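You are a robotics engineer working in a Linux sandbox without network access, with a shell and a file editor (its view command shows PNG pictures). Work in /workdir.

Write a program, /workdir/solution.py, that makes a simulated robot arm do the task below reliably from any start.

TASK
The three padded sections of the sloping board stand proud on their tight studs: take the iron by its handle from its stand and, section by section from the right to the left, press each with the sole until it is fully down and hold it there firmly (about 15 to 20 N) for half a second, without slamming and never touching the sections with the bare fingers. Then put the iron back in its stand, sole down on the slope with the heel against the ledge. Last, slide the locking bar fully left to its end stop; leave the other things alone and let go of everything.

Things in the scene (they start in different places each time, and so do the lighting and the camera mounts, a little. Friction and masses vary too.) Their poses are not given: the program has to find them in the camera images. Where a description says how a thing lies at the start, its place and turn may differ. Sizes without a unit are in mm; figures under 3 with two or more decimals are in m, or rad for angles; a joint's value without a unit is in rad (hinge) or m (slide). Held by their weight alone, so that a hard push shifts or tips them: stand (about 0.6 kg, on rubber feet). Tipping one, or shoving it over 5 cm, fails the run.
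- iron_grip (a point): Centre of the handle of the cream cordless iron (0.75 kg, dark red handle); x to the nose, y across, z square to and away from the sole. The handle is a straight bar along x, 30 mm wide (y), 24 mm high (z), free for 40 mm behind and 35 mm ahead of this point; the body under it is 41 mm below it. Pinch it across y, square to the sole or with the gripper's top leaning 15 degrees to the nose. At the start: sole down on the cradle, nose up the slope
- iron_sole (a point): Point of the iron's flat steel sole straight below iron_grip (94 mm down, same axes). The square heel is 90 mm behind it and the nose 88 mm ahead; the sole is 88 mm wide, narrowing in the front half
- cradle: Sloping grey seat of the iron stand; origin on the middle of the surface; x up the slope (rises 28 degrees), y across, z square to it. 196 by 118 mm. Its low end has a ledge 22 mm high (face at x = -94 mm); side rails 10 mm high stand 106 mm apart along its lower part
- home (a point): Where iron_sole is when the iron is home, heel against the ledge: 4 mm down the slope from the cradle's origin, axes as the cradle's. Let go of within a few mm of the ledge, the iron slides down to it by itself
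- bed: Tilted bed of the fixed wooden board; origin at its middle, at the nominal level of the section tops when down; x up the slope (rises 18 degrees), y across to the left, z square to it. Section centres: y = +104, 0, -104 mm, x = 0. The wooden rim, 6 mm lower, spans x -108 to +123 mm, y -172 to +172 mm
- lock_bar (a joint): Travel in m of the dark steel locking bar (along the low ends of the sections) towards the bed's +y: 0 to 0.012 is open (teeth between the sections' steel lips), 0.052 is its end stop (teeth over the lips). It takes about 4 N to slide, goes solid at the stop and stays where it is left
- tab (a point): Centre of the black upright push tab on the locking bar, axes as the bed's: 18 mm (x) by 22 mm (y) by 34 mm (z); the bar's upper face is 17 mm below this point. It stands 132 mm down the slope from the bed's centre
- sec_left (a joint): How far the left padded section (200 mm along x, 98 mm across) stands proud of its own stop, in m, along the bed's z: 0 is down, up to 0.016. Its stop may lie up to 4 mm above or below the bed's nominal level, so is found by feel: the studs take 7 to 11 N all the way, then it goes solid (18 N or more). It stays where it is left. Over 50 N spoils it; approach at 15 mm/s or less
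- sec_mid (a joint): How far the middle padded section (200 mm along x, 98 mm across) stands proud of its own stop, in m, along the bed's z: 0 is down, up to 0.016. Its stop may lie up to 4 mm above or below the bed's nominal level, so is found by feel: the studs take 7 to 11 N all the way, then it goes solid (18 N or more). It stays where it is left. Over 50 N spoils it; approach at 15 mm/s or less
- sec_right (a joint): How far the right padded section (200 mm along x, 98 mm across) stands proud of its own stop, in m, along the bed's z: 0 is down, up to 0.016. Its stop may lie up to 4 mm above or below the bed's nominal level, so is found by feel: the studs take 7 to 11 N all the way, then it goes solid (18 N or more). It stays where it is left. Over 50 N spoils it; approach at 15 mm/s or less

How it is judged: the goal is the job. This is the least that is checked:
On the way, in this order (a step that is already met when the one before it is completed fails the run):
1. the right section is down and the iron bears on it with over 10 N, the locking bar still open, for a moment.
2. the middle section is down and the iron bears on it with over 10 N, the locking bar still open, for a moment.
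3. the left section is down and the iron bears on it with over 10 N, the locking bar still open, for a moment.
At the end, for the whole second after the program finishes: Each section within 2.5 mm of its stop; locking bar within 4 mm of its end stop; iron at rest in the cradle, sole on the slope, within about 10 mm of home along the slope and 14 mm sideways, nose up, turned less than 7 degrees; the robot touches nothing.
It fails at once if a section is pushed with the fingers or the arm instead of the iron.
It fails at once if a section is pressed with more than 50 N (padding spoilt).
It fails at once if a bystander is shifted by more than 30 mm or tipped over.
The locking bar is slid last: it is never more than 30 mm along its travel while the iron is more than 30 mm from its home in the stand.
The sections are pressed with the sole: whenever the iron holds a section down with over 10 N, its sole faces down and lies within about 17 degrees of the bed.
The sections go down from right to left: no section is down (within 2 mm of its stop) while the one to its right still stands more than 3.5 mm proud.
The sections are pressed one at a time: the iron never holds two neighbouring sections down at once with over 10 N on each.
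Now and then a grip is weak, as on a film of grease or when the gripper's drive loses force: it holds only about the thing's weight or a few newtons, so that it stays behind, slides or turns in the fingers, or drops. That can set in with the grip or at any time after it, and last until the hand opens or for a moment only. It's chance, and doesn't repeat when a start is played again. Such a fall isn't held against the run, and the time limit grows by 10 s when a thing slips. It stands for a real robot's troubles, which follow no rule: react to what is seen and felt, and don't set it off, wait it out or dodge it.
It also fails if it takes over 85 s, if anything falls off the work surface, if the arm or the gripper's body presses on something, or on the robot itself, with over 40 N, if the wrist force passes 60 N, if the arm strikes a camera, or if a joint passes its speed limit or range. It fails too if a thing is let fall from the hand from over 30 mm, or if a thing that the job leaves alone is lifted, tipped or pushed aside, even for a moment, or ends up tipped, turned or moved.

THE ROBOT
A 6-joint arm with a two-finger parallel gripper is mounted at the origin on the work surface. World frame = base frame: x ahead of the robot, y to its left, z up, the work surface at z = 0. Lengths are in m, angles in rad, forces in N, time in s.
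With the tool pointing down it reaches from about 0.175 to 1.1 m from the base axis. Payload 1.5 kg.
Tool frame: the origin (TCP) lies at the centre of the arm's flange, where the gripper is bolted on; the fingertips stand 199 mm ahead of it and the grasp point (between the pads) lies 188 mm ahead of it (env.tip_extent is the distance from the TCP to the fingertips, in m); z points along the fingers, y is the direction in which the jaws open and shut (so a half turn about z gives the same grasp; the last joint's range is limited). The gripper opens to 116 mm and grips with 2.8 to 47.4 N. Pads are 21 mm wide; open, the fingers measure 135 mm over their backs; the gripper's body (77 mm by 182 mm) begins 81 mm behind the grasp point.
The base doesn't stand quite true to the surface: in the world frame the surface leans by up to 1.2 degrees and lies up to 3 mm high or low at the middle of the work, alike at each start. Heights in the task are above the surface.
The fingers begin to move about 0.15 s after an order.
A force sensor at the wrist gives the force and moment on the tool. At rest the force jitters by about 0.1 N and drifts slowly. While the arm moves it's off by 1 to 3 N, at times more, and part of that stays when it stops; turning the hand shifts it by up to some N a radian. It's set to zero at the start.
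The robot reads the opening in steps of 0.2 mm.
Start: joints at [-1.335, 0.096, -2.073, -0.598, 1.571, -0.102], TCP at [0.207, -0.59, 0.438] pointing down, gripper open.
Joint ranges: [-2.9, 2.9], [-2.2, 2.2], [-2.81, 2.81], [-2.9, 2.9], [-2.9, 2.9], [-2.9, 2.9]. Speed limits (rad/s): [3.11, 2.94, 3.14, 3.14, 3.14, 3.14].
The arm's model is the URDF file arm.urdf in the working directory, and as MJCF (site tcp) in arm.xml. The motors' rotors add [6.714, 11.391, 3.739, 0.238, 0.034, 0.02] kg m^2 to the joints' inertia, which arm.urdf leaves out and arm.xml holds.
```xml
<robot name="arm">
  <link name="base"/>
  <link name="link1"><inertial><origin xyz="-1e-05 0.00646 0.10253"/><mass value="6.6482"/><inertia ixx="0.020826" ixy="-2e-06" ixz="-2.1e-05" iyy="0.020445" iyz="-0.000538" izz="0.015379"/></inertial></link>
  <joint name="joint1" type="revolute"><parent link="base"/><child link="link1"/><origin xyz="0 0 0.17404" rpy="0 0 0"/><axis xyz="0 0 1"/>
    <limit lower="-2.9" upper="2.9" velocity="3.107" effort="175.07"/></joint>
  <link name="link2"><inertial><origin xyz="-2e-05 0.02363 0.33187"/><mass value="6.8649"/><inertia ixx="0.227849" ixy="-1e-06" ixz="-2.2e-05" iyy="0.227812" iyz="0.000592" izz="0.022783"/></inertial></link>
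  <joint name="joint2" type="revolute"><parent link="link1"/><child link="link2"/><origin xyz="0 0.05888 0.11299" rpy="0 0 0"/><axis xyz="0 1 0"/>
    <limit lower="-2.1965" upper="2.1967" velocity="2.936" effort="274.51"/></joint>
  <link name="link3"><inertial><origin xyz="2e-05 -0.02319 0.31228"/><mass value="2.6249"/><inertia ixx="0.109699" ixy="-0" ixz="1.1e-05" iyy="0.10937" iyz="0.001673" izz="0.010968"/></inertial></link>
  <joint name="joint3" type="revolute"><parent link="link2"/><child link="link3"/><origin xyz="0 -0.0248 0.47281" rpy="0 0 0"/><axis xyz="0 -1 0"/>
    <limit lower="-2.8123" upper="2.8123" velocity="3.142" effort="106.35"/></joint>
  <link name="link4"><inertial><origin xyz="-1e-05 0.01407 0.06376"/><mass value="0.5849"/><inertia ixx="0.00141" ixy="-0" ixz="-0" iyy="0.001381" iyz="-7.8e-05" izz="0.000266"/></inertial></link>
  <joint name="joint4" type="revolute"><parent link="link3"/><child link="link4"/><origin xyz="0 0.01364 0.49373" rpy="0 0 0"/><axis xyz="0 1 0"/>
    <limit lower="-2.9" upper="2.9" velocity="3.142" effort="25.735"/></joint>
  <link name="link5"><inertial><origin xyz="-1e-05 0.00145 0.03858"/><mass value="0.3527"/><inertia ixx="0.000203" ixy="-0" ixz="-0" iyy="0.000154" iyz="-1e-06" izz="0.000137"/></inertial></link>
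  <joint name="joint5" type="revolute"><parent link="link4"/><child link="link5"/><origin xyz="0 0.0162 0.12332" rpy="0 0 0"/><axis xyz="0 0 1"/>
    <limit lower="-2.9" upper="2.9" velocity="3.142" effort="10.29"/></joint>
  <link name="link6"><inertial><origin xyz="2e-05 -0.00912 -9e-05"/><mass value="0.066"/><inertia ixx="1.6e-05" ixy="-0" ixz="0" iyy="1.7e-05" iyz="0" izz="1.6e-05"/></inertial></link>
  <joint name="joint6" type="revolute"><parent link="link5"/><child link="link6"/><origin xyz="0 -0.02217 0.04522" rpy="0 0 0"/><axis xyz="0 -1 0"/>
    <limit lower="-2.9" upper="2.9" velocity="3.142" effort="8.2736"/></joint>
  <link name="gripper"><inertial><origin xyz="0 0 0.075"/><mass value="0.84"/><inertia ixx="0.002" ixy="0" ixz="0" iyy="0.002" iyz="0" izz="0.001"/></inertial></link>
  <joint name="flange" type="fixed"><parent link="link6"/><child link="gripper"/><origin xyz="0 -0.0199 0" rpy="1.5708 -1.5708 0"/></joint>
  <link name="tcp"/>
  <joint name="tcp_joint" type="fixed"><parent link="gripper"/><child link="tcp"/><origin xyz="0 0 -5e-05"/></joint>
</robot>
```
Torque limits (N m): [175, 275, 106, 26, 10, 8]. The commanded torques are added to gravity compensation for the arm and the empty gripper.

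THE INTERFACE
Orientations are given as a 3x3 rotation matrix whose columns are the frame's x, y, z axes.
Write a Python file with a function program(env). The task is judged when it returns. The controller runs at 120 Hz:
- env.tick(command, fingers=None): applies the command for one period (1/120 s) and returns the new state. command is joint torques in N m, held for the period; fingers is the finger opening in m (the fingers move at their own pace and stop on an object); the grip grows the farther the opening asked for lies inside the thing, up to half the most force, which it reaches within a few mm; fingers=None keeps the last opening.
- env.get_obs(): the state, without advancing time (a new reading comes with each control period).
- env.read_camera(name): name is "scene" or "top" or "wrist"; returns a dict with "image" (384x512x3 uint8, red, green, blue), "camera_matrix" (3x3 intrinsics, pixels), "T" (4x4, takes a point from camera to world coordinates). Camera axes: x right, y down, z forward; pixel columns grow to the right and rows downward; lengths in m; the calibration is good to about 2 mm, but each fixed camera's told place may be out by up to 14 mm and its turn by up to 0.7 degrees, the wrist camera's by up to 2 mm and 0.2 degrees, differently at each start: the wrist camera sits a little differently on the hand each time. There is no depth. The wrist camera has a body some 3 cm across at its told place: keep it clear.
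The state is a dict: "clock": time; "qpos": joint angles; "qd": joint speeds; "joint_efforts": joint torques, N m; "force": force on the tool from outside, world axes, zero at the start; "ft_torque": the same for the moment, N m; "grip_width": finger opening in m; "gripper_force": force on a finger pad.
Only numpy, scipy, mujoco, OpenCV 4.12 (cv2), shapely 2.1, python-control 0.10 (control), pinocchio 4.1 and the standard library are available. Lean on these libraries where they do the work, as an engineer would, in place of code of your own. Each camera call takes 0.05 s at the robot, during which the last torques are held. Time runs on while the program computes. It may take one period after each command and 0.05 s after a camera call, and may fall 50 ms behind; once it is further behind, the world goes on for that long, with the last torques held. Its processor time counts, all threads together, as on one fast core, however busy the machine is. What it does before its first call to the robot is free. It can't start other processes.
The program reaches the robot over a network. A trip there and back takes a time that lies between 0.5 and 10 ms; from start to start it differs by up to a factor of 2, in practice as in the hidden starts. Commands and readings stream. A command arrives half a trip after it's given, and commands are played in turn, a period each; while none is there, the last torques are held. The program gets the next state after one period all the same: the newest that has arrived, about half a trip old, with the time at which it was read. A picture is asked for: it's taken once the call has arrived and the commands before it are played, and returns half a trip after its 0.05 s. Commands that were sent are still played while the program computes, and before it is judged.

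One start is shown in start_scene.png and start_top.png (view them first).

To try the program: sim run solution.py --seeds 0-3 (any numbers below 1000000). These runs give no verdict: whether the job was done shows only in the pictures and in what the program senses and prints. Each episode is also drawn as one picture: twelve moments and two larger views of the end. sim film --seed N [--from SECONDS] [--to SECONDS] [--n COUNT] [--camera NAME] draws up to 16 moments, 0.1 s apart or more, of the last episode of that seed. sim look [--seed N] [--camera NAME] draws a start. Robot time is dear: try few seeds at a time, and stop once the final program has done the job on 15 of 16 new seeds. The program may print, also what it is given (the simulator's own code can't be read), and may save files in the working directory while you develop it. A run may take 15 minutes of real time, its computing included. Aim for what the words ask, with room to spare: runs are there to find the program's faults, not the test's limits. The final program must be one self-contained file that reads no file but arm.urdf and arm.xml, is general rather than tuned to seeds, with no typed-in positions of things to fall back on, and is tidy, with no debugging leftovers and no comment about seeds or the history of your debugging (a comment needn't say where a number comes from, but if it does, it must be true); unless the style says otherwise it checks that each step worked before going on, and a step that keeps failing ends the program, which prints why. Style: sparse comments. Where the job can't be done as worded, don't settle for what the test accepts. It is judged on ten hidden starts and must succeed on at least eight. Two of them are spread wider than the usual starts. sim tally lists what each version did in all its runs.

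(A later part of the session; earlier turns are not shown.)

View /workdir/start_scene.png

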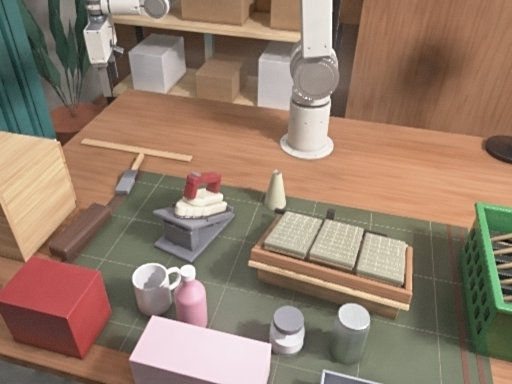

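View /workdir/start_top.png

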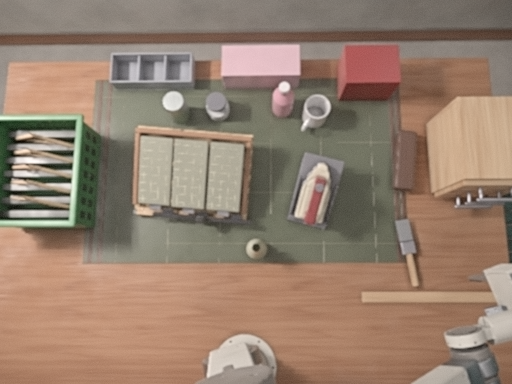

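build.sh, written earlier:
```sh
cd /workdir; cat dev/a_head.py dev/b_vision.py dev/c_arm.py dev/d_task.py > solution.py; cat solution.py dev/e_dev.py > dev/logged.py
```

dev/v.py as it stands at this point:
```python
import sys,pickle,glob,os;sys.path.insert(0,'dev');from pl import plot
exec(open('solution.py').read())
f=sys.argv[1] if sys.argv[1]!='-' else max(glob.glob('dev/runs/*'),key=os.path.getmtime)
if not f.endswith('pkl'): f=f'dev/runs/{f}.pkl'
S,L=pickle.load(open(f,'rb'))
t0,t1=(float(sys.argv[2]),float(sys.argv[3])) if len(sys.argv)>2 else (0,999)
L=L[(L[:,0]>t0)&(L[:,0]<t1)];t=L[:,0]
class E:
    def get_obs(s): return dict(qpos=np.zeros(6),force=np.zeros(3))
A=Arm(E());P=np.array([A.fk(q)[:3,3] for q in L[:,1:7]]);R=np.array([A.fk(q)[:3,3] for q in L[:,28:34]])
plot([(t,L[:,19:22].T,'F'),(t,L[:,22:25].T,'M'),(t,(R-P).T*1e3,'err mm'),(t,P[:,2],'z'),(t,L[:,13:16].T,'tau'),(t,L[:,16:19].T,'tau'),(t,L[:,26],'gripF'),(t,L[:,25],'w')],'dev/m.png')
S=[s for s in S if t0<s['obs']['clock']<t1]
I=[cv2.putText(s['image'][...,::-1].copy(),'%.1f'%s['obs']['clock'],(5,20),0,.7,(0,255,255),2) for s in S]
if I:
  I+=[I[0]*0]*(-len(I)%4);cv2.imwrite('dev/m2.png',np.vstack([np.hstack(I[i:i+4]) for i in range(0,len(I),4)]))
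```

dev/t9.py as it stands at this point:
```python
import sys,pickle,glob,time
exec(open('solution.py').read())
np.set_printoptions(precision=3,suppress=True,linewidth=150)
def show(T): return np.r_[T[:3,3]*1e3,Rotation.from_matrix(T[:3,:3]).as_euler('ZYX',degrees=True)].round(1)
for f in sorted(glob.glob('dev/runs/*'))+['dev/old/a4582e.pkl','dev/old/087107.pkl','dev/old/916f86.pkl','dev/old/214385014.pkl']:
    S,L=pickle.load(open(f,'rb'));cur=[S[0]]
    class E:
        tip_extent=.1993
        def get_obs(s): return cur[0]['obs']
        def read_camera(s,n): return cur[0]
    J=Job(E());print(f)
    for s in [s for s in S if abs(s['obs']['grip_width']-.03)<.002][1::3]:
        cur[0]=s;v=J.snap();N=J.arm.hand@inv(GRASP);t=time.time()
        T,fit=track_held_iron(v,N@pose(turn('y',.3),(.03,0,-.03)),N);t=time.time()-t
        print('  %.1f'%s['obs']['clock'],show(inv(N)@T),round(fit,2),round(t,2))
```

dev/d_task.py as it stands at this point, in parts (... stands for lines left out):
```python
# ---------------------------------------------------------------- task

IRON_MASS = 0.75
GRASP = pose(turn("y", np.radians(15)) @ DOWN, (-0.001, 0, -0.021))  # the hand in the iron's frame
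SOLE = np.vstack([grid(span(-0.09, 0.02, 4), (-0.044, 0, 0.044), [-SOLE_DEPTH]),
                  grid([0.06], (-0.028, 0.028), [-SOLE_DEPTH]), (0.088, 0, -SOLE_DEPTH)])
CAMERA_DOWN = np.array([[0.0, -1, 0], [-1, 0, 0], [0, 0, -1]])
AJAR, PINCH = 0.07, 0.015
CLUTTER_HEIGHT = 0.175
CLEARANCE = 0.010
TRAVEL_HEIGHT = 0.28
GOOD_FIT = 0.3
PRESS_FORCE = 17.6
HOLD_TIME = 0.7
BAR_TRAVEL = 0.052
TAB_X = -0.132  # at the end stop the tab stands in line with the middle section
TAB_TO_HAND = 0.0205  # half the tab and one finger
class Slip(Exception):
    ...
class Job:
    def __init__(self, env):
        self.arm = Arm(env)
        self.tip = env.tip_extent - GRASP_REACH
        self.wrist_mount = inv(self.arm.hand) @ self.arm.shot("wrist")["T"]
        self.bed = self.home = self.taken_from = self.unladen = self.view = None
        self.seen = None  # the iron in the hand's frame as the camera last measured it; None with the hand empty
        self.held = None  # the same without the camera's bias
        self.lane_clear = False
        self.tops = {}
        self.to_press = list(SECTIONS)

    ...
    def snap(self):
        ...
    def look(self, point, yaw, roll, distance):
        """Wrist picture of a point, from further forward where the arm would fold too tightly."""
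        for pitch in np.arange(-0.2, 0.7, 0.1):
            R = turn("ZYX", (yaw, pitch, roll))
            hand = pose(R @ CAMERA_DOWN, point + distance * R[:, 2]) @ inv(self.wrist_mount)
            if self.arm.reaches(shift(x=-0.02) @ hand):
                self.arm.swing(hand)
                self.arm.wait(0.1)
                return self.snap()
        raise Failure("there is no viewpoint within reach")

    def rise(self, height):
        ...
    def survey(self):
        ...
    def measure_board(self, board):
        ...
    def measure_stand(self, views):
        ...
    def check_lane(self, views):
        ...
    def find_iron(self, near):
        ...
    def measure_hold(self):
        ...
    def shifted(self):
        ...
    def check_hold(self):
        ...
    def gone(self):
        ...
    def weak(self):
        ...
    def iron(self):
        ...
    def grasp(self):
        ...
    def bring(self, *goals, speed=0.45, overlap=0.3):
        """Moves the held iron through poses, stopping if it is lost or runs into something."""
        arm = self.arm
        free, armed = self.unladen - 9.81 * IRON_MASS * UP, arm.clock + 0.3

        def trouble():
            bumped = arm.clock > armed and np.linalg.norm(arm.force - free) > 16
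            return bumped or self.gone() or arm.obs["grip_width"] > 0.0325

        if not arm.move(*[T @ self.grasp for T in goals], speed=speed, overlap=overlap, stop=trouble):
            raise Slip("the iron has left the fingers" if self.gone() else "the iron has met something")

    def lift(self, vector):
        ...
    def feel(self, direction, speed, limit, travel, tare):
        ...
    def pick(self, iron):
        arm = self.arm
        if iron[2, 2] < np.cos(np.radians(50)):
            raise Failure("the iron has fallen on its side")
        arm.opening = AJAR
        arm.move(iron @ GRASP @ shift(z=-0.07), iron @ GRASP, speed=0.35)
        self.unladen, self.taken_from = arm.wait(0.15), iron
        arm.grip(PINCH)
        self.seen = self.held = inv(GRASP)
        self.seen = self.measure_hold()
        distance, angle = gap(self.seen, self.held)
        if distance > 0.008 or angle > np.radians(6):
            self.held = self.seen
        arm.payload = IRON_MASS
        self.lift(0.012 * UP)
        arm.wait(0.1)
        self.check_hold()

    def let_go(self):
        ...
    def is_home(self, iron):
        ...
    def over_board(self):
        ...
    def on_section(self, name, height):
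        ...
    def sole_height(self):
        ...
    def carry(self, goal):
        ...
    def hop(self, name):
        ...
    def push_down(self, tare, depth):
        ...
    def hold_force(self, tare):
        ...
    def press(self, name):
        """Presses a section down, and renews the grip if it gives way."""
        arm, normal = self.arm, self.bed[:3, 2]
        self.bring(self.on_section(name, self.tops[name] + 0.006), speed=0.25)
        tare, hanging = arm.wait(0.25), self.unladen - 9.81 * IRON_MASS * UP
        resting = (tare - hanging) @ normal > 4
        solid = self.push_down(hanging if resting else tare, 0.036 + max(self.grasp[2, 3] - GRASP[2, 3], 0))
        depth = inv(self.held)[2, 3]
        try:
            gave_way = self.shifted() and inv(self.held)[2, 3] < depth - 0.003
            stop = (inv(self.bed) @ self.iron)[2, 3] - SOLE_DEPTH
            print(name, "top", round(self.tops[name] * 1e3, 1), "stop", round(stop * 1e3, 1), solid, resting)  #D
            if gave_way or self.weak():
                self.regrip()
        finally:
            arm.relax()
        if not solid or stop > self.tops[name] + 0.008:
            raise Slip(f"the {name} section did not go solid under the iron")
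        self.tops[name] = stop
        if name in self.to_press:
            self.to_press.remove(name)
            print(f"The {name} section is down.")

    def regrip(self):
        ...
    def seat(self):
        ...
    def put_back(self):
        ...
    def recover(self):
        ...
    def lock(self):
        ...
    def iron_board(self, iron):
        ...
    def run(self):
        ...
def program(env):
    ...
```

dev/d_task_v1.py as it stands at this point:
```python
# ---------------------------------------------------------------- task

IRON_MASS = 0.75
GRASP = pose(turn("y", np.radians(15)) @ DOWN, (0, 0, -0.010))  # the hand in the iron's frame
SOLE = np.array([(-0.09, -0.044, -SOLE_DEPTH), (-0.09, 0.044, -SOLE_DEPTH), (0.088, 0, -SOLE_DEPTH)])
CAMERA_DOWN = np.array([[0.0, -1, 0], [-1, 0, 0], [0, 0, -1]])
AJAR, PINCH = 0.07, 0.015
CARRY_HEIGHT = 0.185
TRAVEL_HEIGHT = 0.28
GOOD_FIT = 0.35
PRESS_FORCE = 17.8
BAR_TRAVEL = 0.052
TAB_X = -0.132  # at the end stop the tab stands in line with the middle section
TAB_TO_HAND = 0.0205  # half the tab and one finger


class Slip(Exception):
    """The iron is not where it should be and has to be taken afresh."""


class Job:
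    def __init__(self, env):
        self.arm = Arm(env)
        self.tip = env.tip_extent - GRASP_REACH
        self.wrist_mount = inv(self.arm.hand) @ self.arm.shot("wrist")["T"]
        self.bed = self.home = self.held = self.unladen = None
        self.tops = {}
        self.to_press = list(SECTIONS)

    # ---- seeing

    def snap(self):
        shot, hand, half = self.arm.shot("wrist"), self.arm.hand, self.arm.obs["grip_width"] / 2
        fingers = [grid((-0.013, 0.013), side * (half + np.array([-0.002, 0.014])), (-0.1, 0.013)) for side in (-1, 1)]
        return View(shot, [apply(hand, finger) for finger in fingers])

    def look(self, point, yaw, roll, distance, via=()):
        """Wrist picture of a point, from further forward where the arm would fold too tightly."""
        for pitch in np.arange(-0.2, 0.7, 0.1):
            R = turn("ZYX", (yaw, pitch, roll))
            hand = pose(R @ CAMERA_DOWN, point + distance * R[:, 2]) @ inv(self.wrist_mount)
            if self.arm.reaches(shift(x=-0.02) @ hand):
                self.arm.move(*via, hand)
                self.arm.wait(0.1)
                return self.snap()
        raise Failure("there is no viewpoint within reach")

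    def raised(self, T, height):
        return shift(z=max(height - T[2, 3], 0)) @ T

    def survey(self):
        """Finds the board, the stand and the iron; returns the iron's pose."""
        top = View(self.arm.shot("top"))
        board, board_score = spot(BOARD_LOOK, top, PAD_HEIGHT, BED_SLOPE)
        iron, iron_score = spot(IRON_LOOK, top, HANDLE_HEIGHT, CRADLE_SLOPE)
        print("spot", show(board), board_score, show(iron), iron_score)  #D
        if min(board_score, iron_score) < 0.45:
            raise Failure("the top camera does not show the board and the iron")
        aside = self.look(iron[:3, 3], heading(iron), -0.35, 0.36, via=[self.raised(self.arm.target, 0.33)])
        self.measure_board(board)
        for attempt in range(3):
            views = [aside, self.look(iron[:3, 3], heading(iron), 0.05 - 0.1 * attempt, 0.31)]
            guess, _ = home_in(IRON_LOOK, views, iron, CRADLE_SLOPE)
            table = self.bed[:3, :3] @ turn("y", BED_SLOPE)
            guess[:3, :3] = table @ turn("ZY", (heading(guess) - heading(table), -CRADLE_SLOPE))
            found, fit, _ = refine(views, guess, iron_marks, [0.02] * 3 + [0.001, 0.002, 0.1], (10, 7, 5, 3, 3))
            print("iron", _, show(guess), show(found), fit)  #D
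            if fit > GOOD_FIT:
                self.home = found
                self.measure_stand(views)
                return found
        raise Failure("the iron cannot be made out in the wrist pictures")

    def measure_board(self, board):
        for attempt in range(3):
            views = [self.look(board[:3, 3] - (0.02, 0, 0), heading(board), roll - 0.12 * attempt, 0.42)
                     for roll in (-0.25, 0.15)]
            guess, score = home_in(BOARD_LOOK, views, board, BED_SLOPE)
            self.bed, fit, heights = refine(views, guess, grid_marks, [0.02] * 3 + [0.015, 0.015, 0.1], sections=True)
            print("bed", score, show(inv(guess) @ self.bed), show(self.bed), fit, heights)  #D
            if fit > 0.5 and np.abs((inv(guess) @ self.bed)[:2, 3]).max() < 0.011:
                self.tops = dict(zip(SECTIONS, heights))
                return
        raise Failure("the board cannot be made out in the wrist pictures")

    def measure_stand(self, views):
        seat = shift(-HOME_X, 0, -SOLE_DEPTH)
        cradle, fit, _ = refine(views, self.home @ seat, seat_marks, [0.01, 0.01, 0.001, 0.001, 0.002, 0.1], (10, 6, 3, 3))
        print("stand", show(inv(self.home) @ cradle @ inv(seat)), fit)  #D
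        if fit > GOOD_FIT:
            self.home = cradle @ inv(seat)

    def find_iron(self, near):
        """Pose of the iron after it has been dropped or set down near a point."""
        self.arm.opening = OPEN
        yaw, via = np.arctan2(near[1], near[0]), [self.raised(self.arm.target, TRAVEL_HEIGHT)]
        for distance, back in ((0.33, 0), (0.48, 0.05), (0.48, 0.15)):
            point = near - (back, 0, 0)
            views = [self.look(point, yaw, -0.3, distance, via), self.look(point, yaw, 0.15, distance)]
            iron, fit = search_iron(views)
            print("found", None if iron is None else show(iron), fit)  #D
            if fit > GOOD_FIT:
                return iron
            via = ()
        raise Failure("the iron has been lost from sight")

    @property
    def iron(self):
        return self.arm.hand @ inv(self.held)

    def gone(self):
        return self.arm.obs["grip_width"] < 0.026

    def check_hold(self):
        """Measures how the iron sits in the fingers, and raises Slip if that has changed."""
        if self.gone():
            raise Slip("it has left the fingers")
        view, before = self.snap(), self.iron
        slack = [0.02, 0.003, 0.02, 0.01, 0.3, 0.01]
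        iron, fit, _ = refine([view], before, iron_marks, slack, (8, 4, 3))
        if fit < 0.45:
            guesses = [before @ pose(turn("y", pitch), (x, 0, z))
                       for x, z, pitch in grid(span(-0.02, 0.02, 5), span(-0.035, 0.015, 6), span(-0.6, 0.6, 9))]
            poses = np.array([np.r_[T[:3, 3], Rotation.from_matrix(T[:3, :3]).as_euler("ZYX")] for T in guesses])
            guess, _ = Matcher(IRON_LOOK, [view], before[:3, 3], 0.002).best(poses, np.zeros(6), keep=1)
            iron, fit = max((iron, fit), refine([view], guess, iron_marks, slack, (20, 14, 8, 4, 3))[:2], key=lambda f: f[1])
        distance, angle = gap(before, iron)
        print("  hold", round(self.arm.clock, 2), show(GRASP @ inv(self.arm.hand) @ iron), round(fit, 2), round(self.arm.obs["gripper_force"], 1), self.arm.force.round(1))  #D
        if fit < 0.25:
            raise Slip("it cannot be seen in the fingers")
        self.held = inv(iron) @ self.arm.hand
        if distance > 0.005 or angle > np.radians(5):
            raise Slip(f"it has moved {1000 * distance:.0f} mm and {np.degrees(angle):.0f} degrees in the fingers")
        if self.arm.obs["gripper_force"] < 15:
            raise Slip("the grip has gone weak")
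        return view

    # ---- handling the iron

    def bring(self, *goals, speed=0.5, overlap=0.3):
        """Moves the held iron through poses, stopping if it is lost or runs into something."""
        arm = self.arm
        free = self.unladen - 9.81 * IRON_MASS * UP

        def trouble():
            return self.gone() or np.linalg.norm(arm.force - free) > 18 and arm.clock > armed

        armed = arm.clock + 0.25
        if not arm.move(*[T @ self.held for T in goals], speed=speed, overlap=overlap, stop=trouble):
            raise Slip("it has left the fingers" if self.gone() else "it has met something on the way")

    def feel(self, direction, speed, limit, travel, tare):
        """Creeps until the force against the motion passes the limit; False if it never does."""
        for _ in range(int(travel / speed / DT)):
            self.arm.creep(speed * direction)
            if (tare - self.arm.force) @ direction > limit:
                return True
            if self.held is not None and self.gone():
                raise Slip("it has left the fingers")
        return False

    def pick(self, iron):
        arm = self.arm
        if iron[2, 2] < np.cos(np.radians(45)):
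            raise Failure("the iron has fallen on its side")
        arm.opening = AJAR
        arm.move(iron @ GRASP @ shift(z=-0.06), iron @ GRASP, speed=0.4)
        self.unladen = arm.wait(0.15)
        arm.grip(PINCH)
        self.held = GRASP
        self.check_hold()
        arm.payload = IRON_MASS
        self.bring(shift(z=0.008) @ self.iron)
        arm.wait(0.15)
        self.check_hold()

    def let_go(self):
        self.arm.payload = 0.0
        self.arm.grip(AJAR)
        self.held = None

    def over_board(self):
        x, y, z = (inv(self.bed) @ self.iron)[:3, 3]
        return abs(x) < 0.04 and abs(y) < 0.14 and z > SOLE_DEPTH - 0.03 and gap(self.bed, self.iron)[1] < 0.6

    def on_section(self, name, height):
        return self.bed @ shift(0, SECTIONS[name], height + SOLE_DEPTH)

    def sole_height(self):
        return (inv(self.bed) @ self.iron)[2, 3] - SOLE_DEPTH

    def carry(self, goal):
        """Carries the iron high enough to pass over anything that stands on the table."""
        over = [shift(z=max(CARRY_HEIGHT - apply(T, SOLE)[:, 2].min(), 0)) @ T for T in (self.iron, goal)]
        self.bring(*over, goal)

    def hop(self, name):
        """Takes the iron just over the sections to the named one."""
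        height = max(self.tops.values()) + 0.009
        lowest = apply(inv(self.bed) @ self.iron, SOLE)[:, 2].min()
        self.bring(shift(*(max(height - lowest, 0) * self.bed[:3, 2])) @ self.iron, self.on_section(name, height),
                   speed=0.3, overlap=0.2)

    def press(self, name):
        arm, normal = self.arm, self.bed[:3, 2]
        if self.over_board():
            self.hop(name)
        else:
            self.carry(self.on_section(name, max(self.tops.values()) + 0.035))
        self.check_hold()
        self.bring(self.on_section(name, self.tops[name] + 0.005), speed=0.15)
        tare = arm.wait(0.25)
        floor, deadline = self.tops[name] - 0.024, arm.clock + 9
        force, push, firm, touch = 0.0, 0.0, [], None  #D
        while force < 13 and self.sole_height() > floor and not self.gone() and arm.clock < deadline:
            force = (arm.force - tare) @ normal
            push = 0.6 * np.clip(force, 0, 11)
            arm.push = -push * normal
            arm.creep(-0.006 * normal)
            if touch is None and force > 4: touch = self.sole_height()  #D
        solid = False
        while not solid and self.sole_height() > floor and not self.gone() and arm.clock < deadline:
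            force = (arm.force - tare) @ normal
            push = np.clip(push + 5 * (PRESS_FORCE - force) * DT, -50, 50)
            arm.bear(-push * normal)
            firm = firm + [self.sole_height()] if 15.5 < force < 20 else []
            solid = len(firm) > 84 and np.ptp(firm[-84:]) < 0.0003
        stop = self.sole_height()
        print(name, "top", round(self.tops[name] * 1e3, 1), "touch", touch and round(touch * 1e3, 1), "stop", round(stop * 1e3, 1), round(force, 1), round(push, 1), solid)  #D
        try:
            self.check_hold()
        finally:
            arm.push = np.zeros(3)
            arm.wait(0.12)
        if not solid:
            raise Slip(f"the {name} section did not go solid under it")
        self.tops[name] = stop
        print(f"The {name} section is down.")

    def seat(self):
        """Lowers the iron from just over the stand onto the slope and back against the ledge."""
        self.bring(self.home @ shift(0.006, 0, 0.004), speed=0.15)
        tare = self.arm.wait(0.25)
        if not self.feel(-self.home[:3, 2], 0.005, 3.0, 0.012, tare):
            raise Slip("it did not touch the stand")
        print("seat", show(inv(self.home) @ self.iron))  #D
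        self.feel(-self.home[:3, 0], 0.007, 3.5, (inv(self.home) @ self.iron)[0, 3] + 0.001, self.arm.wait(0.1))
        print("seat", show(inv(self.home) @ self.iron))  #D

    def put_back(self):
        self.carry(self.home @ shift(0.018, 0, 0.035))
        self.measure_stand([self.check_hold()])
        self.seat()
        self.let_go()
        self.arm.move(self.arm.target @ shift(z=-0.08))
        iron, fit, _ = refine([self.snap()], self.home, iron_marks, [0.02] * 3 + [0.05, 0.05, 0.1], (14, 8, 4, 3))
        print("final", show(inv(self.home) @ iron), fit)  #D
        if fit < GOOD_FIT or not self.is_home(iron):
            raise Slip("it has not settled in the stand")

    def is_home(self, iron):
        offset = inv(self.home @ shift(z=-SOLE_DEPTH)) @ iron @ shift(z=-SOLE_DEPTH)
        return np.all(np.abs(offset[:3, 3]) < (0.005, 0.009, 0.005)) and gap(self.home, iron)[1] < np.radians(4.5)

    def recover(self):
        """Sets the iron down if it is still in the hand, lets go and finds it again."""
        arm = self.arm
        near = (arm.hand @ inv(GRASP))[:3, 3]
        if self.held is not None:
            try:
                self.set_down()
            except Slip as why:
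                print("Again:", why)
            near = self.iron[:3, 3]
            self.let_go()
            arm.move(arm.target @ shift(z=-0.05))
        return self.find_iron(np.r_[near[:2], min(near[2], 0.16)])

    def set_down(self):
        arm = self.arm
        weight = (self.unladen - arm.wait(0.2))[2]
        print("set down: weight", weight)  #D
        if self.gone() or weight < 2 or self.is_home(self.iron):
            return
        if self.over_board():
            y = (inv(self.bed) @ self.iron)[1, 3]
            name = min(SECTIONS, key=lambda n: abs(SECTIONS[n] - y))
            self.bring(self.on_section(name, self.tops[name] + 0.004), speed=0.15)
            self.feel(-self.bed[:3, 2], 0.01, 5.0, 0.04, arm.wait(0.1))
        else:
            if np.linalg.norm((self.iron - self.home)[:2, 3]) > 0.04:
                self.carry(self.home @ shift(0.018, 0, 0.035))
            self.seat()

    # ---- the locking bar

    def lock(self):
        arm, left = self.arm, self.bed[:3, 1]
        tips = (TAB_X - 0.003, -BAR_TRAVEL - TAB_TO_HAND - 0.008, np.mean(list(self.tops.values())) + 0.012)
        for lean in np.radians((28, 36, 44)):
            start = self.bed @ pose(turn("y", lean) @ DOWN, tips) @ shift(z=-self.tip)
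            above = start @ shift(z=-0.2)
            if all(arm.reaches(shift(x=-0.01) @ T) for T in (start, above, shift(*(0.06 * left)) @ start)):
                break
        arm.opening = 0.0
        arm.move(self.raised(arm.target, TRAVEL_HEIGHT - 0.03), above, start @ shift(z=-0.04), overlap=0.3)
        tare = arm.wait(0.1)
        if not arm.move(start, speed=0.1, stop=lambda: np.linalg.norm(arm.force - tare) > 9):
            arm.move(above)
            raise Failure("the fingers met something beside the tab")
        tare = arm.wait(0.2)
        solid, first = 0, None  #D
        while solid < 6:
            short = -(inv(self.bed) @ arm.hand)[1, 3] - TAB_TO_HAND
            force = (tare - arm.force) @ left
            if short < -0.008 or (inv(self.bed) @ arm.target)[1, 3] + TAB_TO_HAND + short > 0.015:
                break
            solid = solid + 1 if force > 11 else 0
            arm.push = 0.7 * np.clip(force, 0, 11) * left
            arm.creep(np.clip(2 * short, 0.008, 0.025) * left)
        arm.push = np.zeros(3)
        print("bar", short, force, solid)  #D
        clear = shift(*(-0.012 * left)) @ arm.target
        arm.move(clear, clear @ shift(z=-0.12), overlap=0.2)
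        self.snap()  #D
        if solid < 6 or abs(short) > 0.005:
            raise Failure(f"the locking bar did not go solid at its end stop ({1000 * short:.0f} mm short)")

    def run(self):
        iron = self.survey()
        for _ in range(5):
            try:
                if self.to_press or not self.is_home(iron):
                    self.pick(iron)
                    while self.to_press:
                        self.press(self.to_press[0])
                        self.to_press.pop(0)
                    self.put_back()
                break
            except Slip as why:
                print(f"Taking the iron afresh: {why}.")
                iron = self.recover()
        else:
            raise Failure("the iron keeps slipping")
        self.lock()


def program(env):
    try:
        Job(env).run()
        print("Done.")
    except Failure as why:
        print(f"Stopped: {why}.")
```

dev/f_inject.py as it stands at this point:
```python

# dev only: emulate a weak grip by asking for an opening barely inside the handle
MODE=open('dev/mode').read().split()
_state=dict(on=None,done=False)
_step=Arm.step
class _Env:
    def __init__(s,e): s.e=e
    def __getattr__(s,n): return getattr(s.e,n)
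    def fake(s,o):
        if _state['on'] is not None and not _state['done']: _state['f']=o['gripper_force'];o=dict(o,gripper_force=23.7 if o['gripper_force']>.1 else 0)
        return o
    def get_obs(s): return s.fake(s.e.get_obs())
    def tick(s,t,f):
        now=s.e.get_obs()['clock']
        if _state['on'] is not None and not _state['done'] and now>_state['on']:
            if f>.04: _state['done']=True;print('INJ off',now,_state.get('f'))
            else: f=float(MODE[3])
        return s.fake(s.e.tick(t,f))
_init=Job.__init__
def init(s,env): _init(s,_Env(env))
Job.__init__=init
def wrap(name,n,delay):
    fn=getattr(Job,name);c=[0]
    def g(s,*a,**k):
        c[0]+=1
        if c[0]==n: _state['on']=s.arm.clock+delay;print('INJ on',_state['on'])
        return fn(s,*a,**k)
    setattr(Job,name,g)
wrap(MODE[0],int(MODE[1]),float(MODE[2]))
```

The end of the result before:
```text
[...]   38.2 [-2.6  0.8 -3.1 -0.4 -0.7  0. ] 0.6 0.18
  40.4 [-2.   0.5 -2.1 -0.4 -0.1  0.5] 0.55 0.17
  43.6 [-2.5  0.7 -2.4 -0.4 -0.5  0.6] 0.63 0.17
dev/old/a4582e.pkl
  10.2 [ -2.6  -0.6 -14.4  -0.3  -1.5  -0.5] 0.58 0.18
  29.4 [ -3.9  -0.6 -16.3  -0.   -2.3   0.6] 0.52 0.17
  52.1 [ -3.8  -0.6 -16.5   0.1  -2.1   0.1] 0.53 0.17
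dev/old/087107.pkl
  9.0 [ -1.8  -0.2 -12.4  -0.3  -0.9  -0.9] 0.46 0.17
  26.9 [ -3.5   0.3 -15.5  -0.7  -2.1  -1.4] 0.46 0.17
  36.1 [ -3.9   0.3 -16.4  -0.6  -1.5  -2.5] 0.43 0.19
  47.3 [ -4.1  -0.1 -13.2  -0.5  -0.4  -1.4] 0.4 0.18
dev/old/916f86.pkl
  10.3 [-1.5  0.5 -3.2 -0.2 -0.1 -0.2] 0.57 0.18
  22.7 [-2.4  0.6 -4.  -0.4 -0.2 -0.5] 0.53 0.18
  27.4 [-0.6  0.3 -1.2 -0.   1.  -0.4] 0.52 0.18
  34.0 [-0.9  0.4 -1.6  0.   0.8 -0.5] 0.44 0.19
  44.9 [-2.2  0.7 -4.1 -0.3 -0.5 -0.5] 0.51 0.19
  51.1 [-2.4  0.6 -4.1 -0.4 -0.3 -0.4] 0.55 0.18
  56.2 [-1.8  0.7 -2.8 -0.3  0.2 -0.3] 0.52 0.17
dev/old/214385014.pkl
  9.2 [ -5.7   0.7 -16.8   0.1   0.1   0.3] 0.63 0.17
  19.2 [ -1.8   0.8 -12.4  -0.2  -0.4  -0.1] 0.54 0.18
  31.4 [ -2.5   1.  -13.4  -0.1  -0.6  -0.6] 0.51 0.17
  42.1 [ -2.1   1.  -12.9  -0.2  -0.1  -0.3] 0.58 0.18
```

```bash
cd /workdir; export OMP_NUM_THREADS=1; python - <<'E'
import pickle,glob
exec(open('solution.py').read())
np.set_printoptions(precision=3,suppress=True,linewidth=150)
class E:
    def get_obs(s): return dict(qpos=np.zeros(6),force=np.zeros(3))
A=Arm(E())
for f in glob.glob('dev/runs/*')+['dev/old/df851f.pkl','dev/old/e4753c.pkl','dev/old/916f86.pkl']:
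    S,L=pickle.load(open(f,'rb'));s=[s for s in S if abs(s['obs']['grip_width']-.03)<.002]
    t0=s[0]['obs']['clock'];t1=s[1]['obs']['clock']
    a=L[(L[:,0]>t0-.72)&(L[:,0]<t0-.62)];b=L[(L[:,0]>t1-.13)&(L[:,0]<t1-.05)]
    H=A.fk(b[-1,1:7]);I=H@inv(GRASP);dM=(b-a.mean(0))[:,22:25].mean(0);dF=(b-a.mean(0))[:,19:22].mean(0)
    print(f,dF,dM@I[:3,:3],'M0',a[:,22:25].mean(0)@I[:3,:3], 'F0',a[:,19:22].mean(0))
    for d in (.188,):
        fl=apply(H,(0,0,-d));M=dM+np.cross(fl-I[:3,3],[0,0,-7.4]);print('   moment about grip',(M@I[:3,:3])[1])
    k=[x for x in s[2:] if x['obs']['force'][2]<-5 and abs(A.fk(x['obs']['qpos'])[2,2])>.995][0];t1=k['obs']['clock'];b=L[(L[:,0]>t1-.09)&(L[:,0]<t1-.05)]
    H=A.fk(b[-1,1:7]);I=H@inv(GRASP);fl=apply(H,(0,0,-.188))
    M=b[:,22:25].mean(0)-np.cross(H[:3,2]*.1,[0,0,-8.24])+np.cross(fl-I[:3,3],[0,0,-7.4]);print('   on bed',(M@I[:3,:3])[1])
E
```

```text
dev/runs/9c6158.pkl [-0.329  0.053 -7.212] [-0.045  0.435  0.008] M0 [ 0.001  0.154 -0.027] F0 [1.645 0.26  0.266]
   moment about grip 0.18995933388975567
   on bed 0.10934621825110225
dev/runs/4219ee.pkl [-0.07  -0.342 -8.312] [-0.053  0.508  0.013] M0 [-0.023  0.196 -0.034] F0 [-1.376 -0.024  0.154]
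   moment about grip 0.2676608461936596
   on bed 0.19674395773157957
dev/runs/19c8f6.pkl [-0.197 -0.291 -7.925] [-0.034  0.464  0.007] M0 [0.036 0.175 0.   ] F0 [-1.009  0.741 -0.051]
   moment about grip 0.2223891192465723
   on bed 0.1310875272521216
dev/runs/192c3e.pkl [-0.063 -0.13  -7.276] [-0.046  0.435  0.004] M0 [ 0.001  0.154 -0.029] F0 [1.598 0.248 0.405]
   moment about grip 0.18919857214126712
   on bed 0.11355902526171086
dev/runs/8de91f.pkl [ 0.329 -0.106 -7.357] [-0.026  0.439  0.01 ] M0 [ 0.     0.163 -0.006] F0 [-0.418 -0.445 -0.083]
   moment about grip 0.19497665953320428
   on bed 0.11778191016033354
dev/old/df851f.pkl [-0.241  0.112 -5.37 ] [-0.046  0.379  0.015] M0 [ 0.017  0.151 -0.021] F0 [-0.08  -0.118 -0.204]
   moment about grip 0.13565365847289615
   on bed 0.07520763545022686
dev/old/e4753c.pkl [-0.004 -0.272 -6.981] [-0.035  0.439  0.002] M0 [ 0.011  0.149 -0.017] F0 [ 0.035 -0.476  0.113]
   moment about grip 0.19614321996707398
   on bed 0.11648686827407644
dev/old/916f86.pkl [ 0.001 -0.245 -6.19 ] [-0.011  0.386 -0.001] M0 [ 0.005  0.145 -0.023] F0 [-0.318  0.031 -0.066]
   moment about grip 0.14272332966314927
   on bed 0.08408741298741063
```

```bash
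cd /workdir; export OMP_NUM_THREADS=1; python - <<'E'
s=open('dev/d_task.py').read()
s=s.replace("(-0.001, 0, -0.021))  # the hand in the iron's frame","(0.009, 0, -0.021))  # hand in the iron's frame, near its balance")
s=s.replace('''        arm.move(iron @ GRASP @ shift(z=-0.07), iron @ GRASP, speed=0.35)
        self.unladen, self.taken_from = arm.wait(0.15), iron
        arm.grip(PINCH)
''','''        arm.move(iron @ GRASP @ shift(z=-0.07))
        tare = arm.wait(0.05)
        if not arm.move(iron @ GRASP, speed=0.25, stop=lambda: np.linalg.norm(arm.force - tare) > 10):
            arm.move(arm.target @ shift(z=-0.005))
        self.taken_from = iron
        self.hanging = arm.wait(0.1) - 9.81 * IRON_MASS * UP
        arm.grip(PINCH)
''')
s=s.replace('''        arm.wait(0.1)
        self.check_hold()

    def let_go''','''        force = arm.wait(0.15)
        self.check_hold()
        self.hanging = force

    def let_go''')
s=s.replace("        free, armed = self.unladen - 9.81 * IRON_MASS * UP, arm.clock + 0.3\n","        armed = arm.clock + 0.3\n").replace("arm.force - free","arm.force - self.hanging")
s=s.replace('''        tare, hanging = arm.wait(0.25), self.unladen - 9.81 * IRON_MASS * UP
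        resting = (tare - hanging) @ normal > 4
        solid = self.push_down(hanging if''','''        tare = arm.wait(0.25)
        resting = (tare - self.hanging) @ normal > 3.5
        solid = self.push_down(self.hanging if''')
s=s.replace("self.taken_from = self.unladen = self.view = None","self.taken_from = self.view = None\n        self.hanging = None  # wrist force with the iron hanging free")
open('dev/d_task.py','w').write(s)
s=open('dev/f_inject.py').read()
s=s.replace("else: f=float(MODE[3])","""else:
                c=_state.setdefault('c',.0297)
                if now>_state['on']+.25: _state['c']=np.clip(c+1.5e-6*(_state.get('f',3)-float(MODE[3]))*(4 if _state.get('f',3)<1.5 else 1),.028,.031) if s.e.get_obs()['grip_width']>.028 else 0
                f=_state['c']
                if now>_state['on']+float(MODE[4]): _state['done']=True;print('INJ over')""")
open('dev/f_inject.py','w').write(s)
E
sh dev/build.sh; cat dev/logged.py dev/f_inject.py > dev/inj.py; echo "push_down 2 1.0 2.8 99" > dev/mode; sim run dev/inj.py --seeds 9; python dev/v.py - 17 30
```

View /workdir/dev/m.png

```text
seed 9: ran (55.66 s, 1.33 s of it while the program computed)
  peaks (forces smoothed over 0.04 s; joint_speed as a share of its limit): {'wrist_N': 13.95, 'joint_speed': 0.55}
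  printed:
    spot [588.4 183.   97.    0.3 -18.   -0. ] 0.7639342225700099 [ 545.3 -197.1  150.     7.1  -28.    -0. ] 0.7959392382951671
    bed 0.7522340948199331 [-1.   1.2  1.5  0.3  0.2 -0.4] [575.4 177.4  96.4   1.5 -17.8  -0.5] 0.9519230769230769 [ 0.0024 -0.0018 -0.0006]
    iron [] [ 531.3 -203.6  147.3    5.3  -27.8   -0.5] [ 532.2 -204.9  147.2    5.4  -27.8   -0.5] 0.4369602763385147
    stand [ 2.1  1.4  0.1 -0.6  0.  -0. ] 0.6723404255319149
    lane 9741 2 (array([ 0.6783, -0.0845,  0.172 ]), array([ 0.6783, -0.0775,  0.172 ]))
      hold 9.48 [ 0.4 -1.4  2.5 -0.1  0.5  0.1] 0.48 23.7 [ 1.9  0.6 -3.4]
      hold 10.03 [-7.1 -1.2 -9.7 -0.2  0.5  0.1] 0.49 23.7 [-1.4  0.7 -1.5]
    Slip at 10 s: the iron has moved in the fingers.
      hold 10.28 [ -7.5  -1.1 -10.5  -0.2   0.4   0.1] 0.45 23.7 [-1.4  0.7 -1.5]
    let go [-3.  -3.4 -0.2  0.7  0.2  0. ] 0.5776081424936387
      hold 13.78 [ 0.9 -1.5  2.3  0.1  0.3 -0.2] 0.41 23.7 [-0.2  0.3 -1.9]
      hold 14.47 [ 1.  -1.7  2.4  0.2  0.4 -0. ] 0.47 23.7 [-0.3  0.8 -8.9]
    carry True [0.048 0.001]
      hold 15.11 [ 0.1 -1.1  0.6 -0.3 -0.   0.1] 0.45 23.7 [-0.6  1.1 -8.3]
      hold 16.49 [ 0.6 -1.2  1.8 -0.2  0.2 -0.1] 0.42 23.7 [-0.7  0.9 -8.4]
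       held 17.8 {1: 14.0, -1: 20.0}
      hold 21.23 [ 1.2 -1.4  3.   0.   0.8 -0.3] 0.44 23.7 [-8.4  0.7  7.6]
    right top 2.4 stop -13.5 True False
    The right section is down.
      hold 21.84 [ 1.3 -1.4  3.2 -0.1  0.6 -0.1] 0.4 23.7 [-0.9  0.8 -8.5]
      hold 23.0 [ 1.  -1.8  2.5  0.3  0.3 -0.2] 0.44 23.7 [-0.8  0.9 -8.5]
    INJ on 24.575
       held 17.1 {1: 14.0, -1: 23.0}
      hold 31.76 [-15.8  -1.9  12.    0.4   1.3  -0.4] 0.46 23.7 [-7.  -0.4  7.5]
    middle top -1.8 stop -8.6 True False
    The grip has given way; gripping afresh.
    INJ off 31.8917 6.059575975642986
      hold 32.6 [-17.5  -1.2  11.5   0.2   1.    0.1] 0.4 25.4 [-4.1  2.   3. ]
    The middle section is down.
      hold 33.31 [-17.3  -1.3   8.3   0.1  -3.9   0. ] 0.45 23.7 [-0.2  0.4 -9.4]
      hold 34.32 [-16.8  -1.3   8.8   0.1  -3.8  -0. ] 0.47 23.7 [-0.3  0.5 -8.7]
       held 16.4 {1: 17.0, -1: 20.0}
      hold 37.8 [-17.1  -1.2  11.6   0.1   0.9   0.1] 0.41 25.2 [-8.1  0.7  7.2]
    left top -0.6 stop -7.8 True False
    The left section is down.
      hold 38.43 [-16.9  -1.4   8.4   0.1  -4.1  -0.2] 0.49 23.7 [-0.7  1.  -8.8]
      hold 39.79 [-17.4  -1.2   8.7   0.   -3.3   0.2] 0.48 23.7 [-0.6  0.6 -8.5]
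    carry True [0.001  0.0227]
      hold 40.17 [-17.5  -1.2   8.7  -0.   -3.3   0.2] 0.48 23.7 [-0.5  0.8 -8.3]
      hold 41.53 [-17.2  -1.5   9.4   0.4  -2.6   0.2] 0.45 23.7 [-0.8  0.7 -8.5]
      hold 42.02 [-17.3  -1.4   9.3   0.2  -2.6   0.1] 0.42 23.7 [-0.6  0.5 -8.1]
    stand [-0.4 -2.9  0.5  1.3 -0.  -0. ] 0.5235294117647059
      hold 43.87 [-17.1  -1.2  12.2   0.2   1.2   0.1] 0.47 24.5 [-2.9  0.9 -4. ]
    seat [ 8.3 -0.5  1.4  0.3  0.9 -0.3]
    seat [ 0.4 -0.6  1.5  0.4  1.  -0.3]
    let go [-3.1 -4.5 -0.1  0.4  0.3  0. ] 0.622107969151671
    The iron is back in its stand.
    bar -0.001239654699338965 14.682754443422308 6
    Done.
    dev/runs/ad24ba.pkl
seed 9 drawn, picture: /workdir/pics/film_21_9.png
1 run
```

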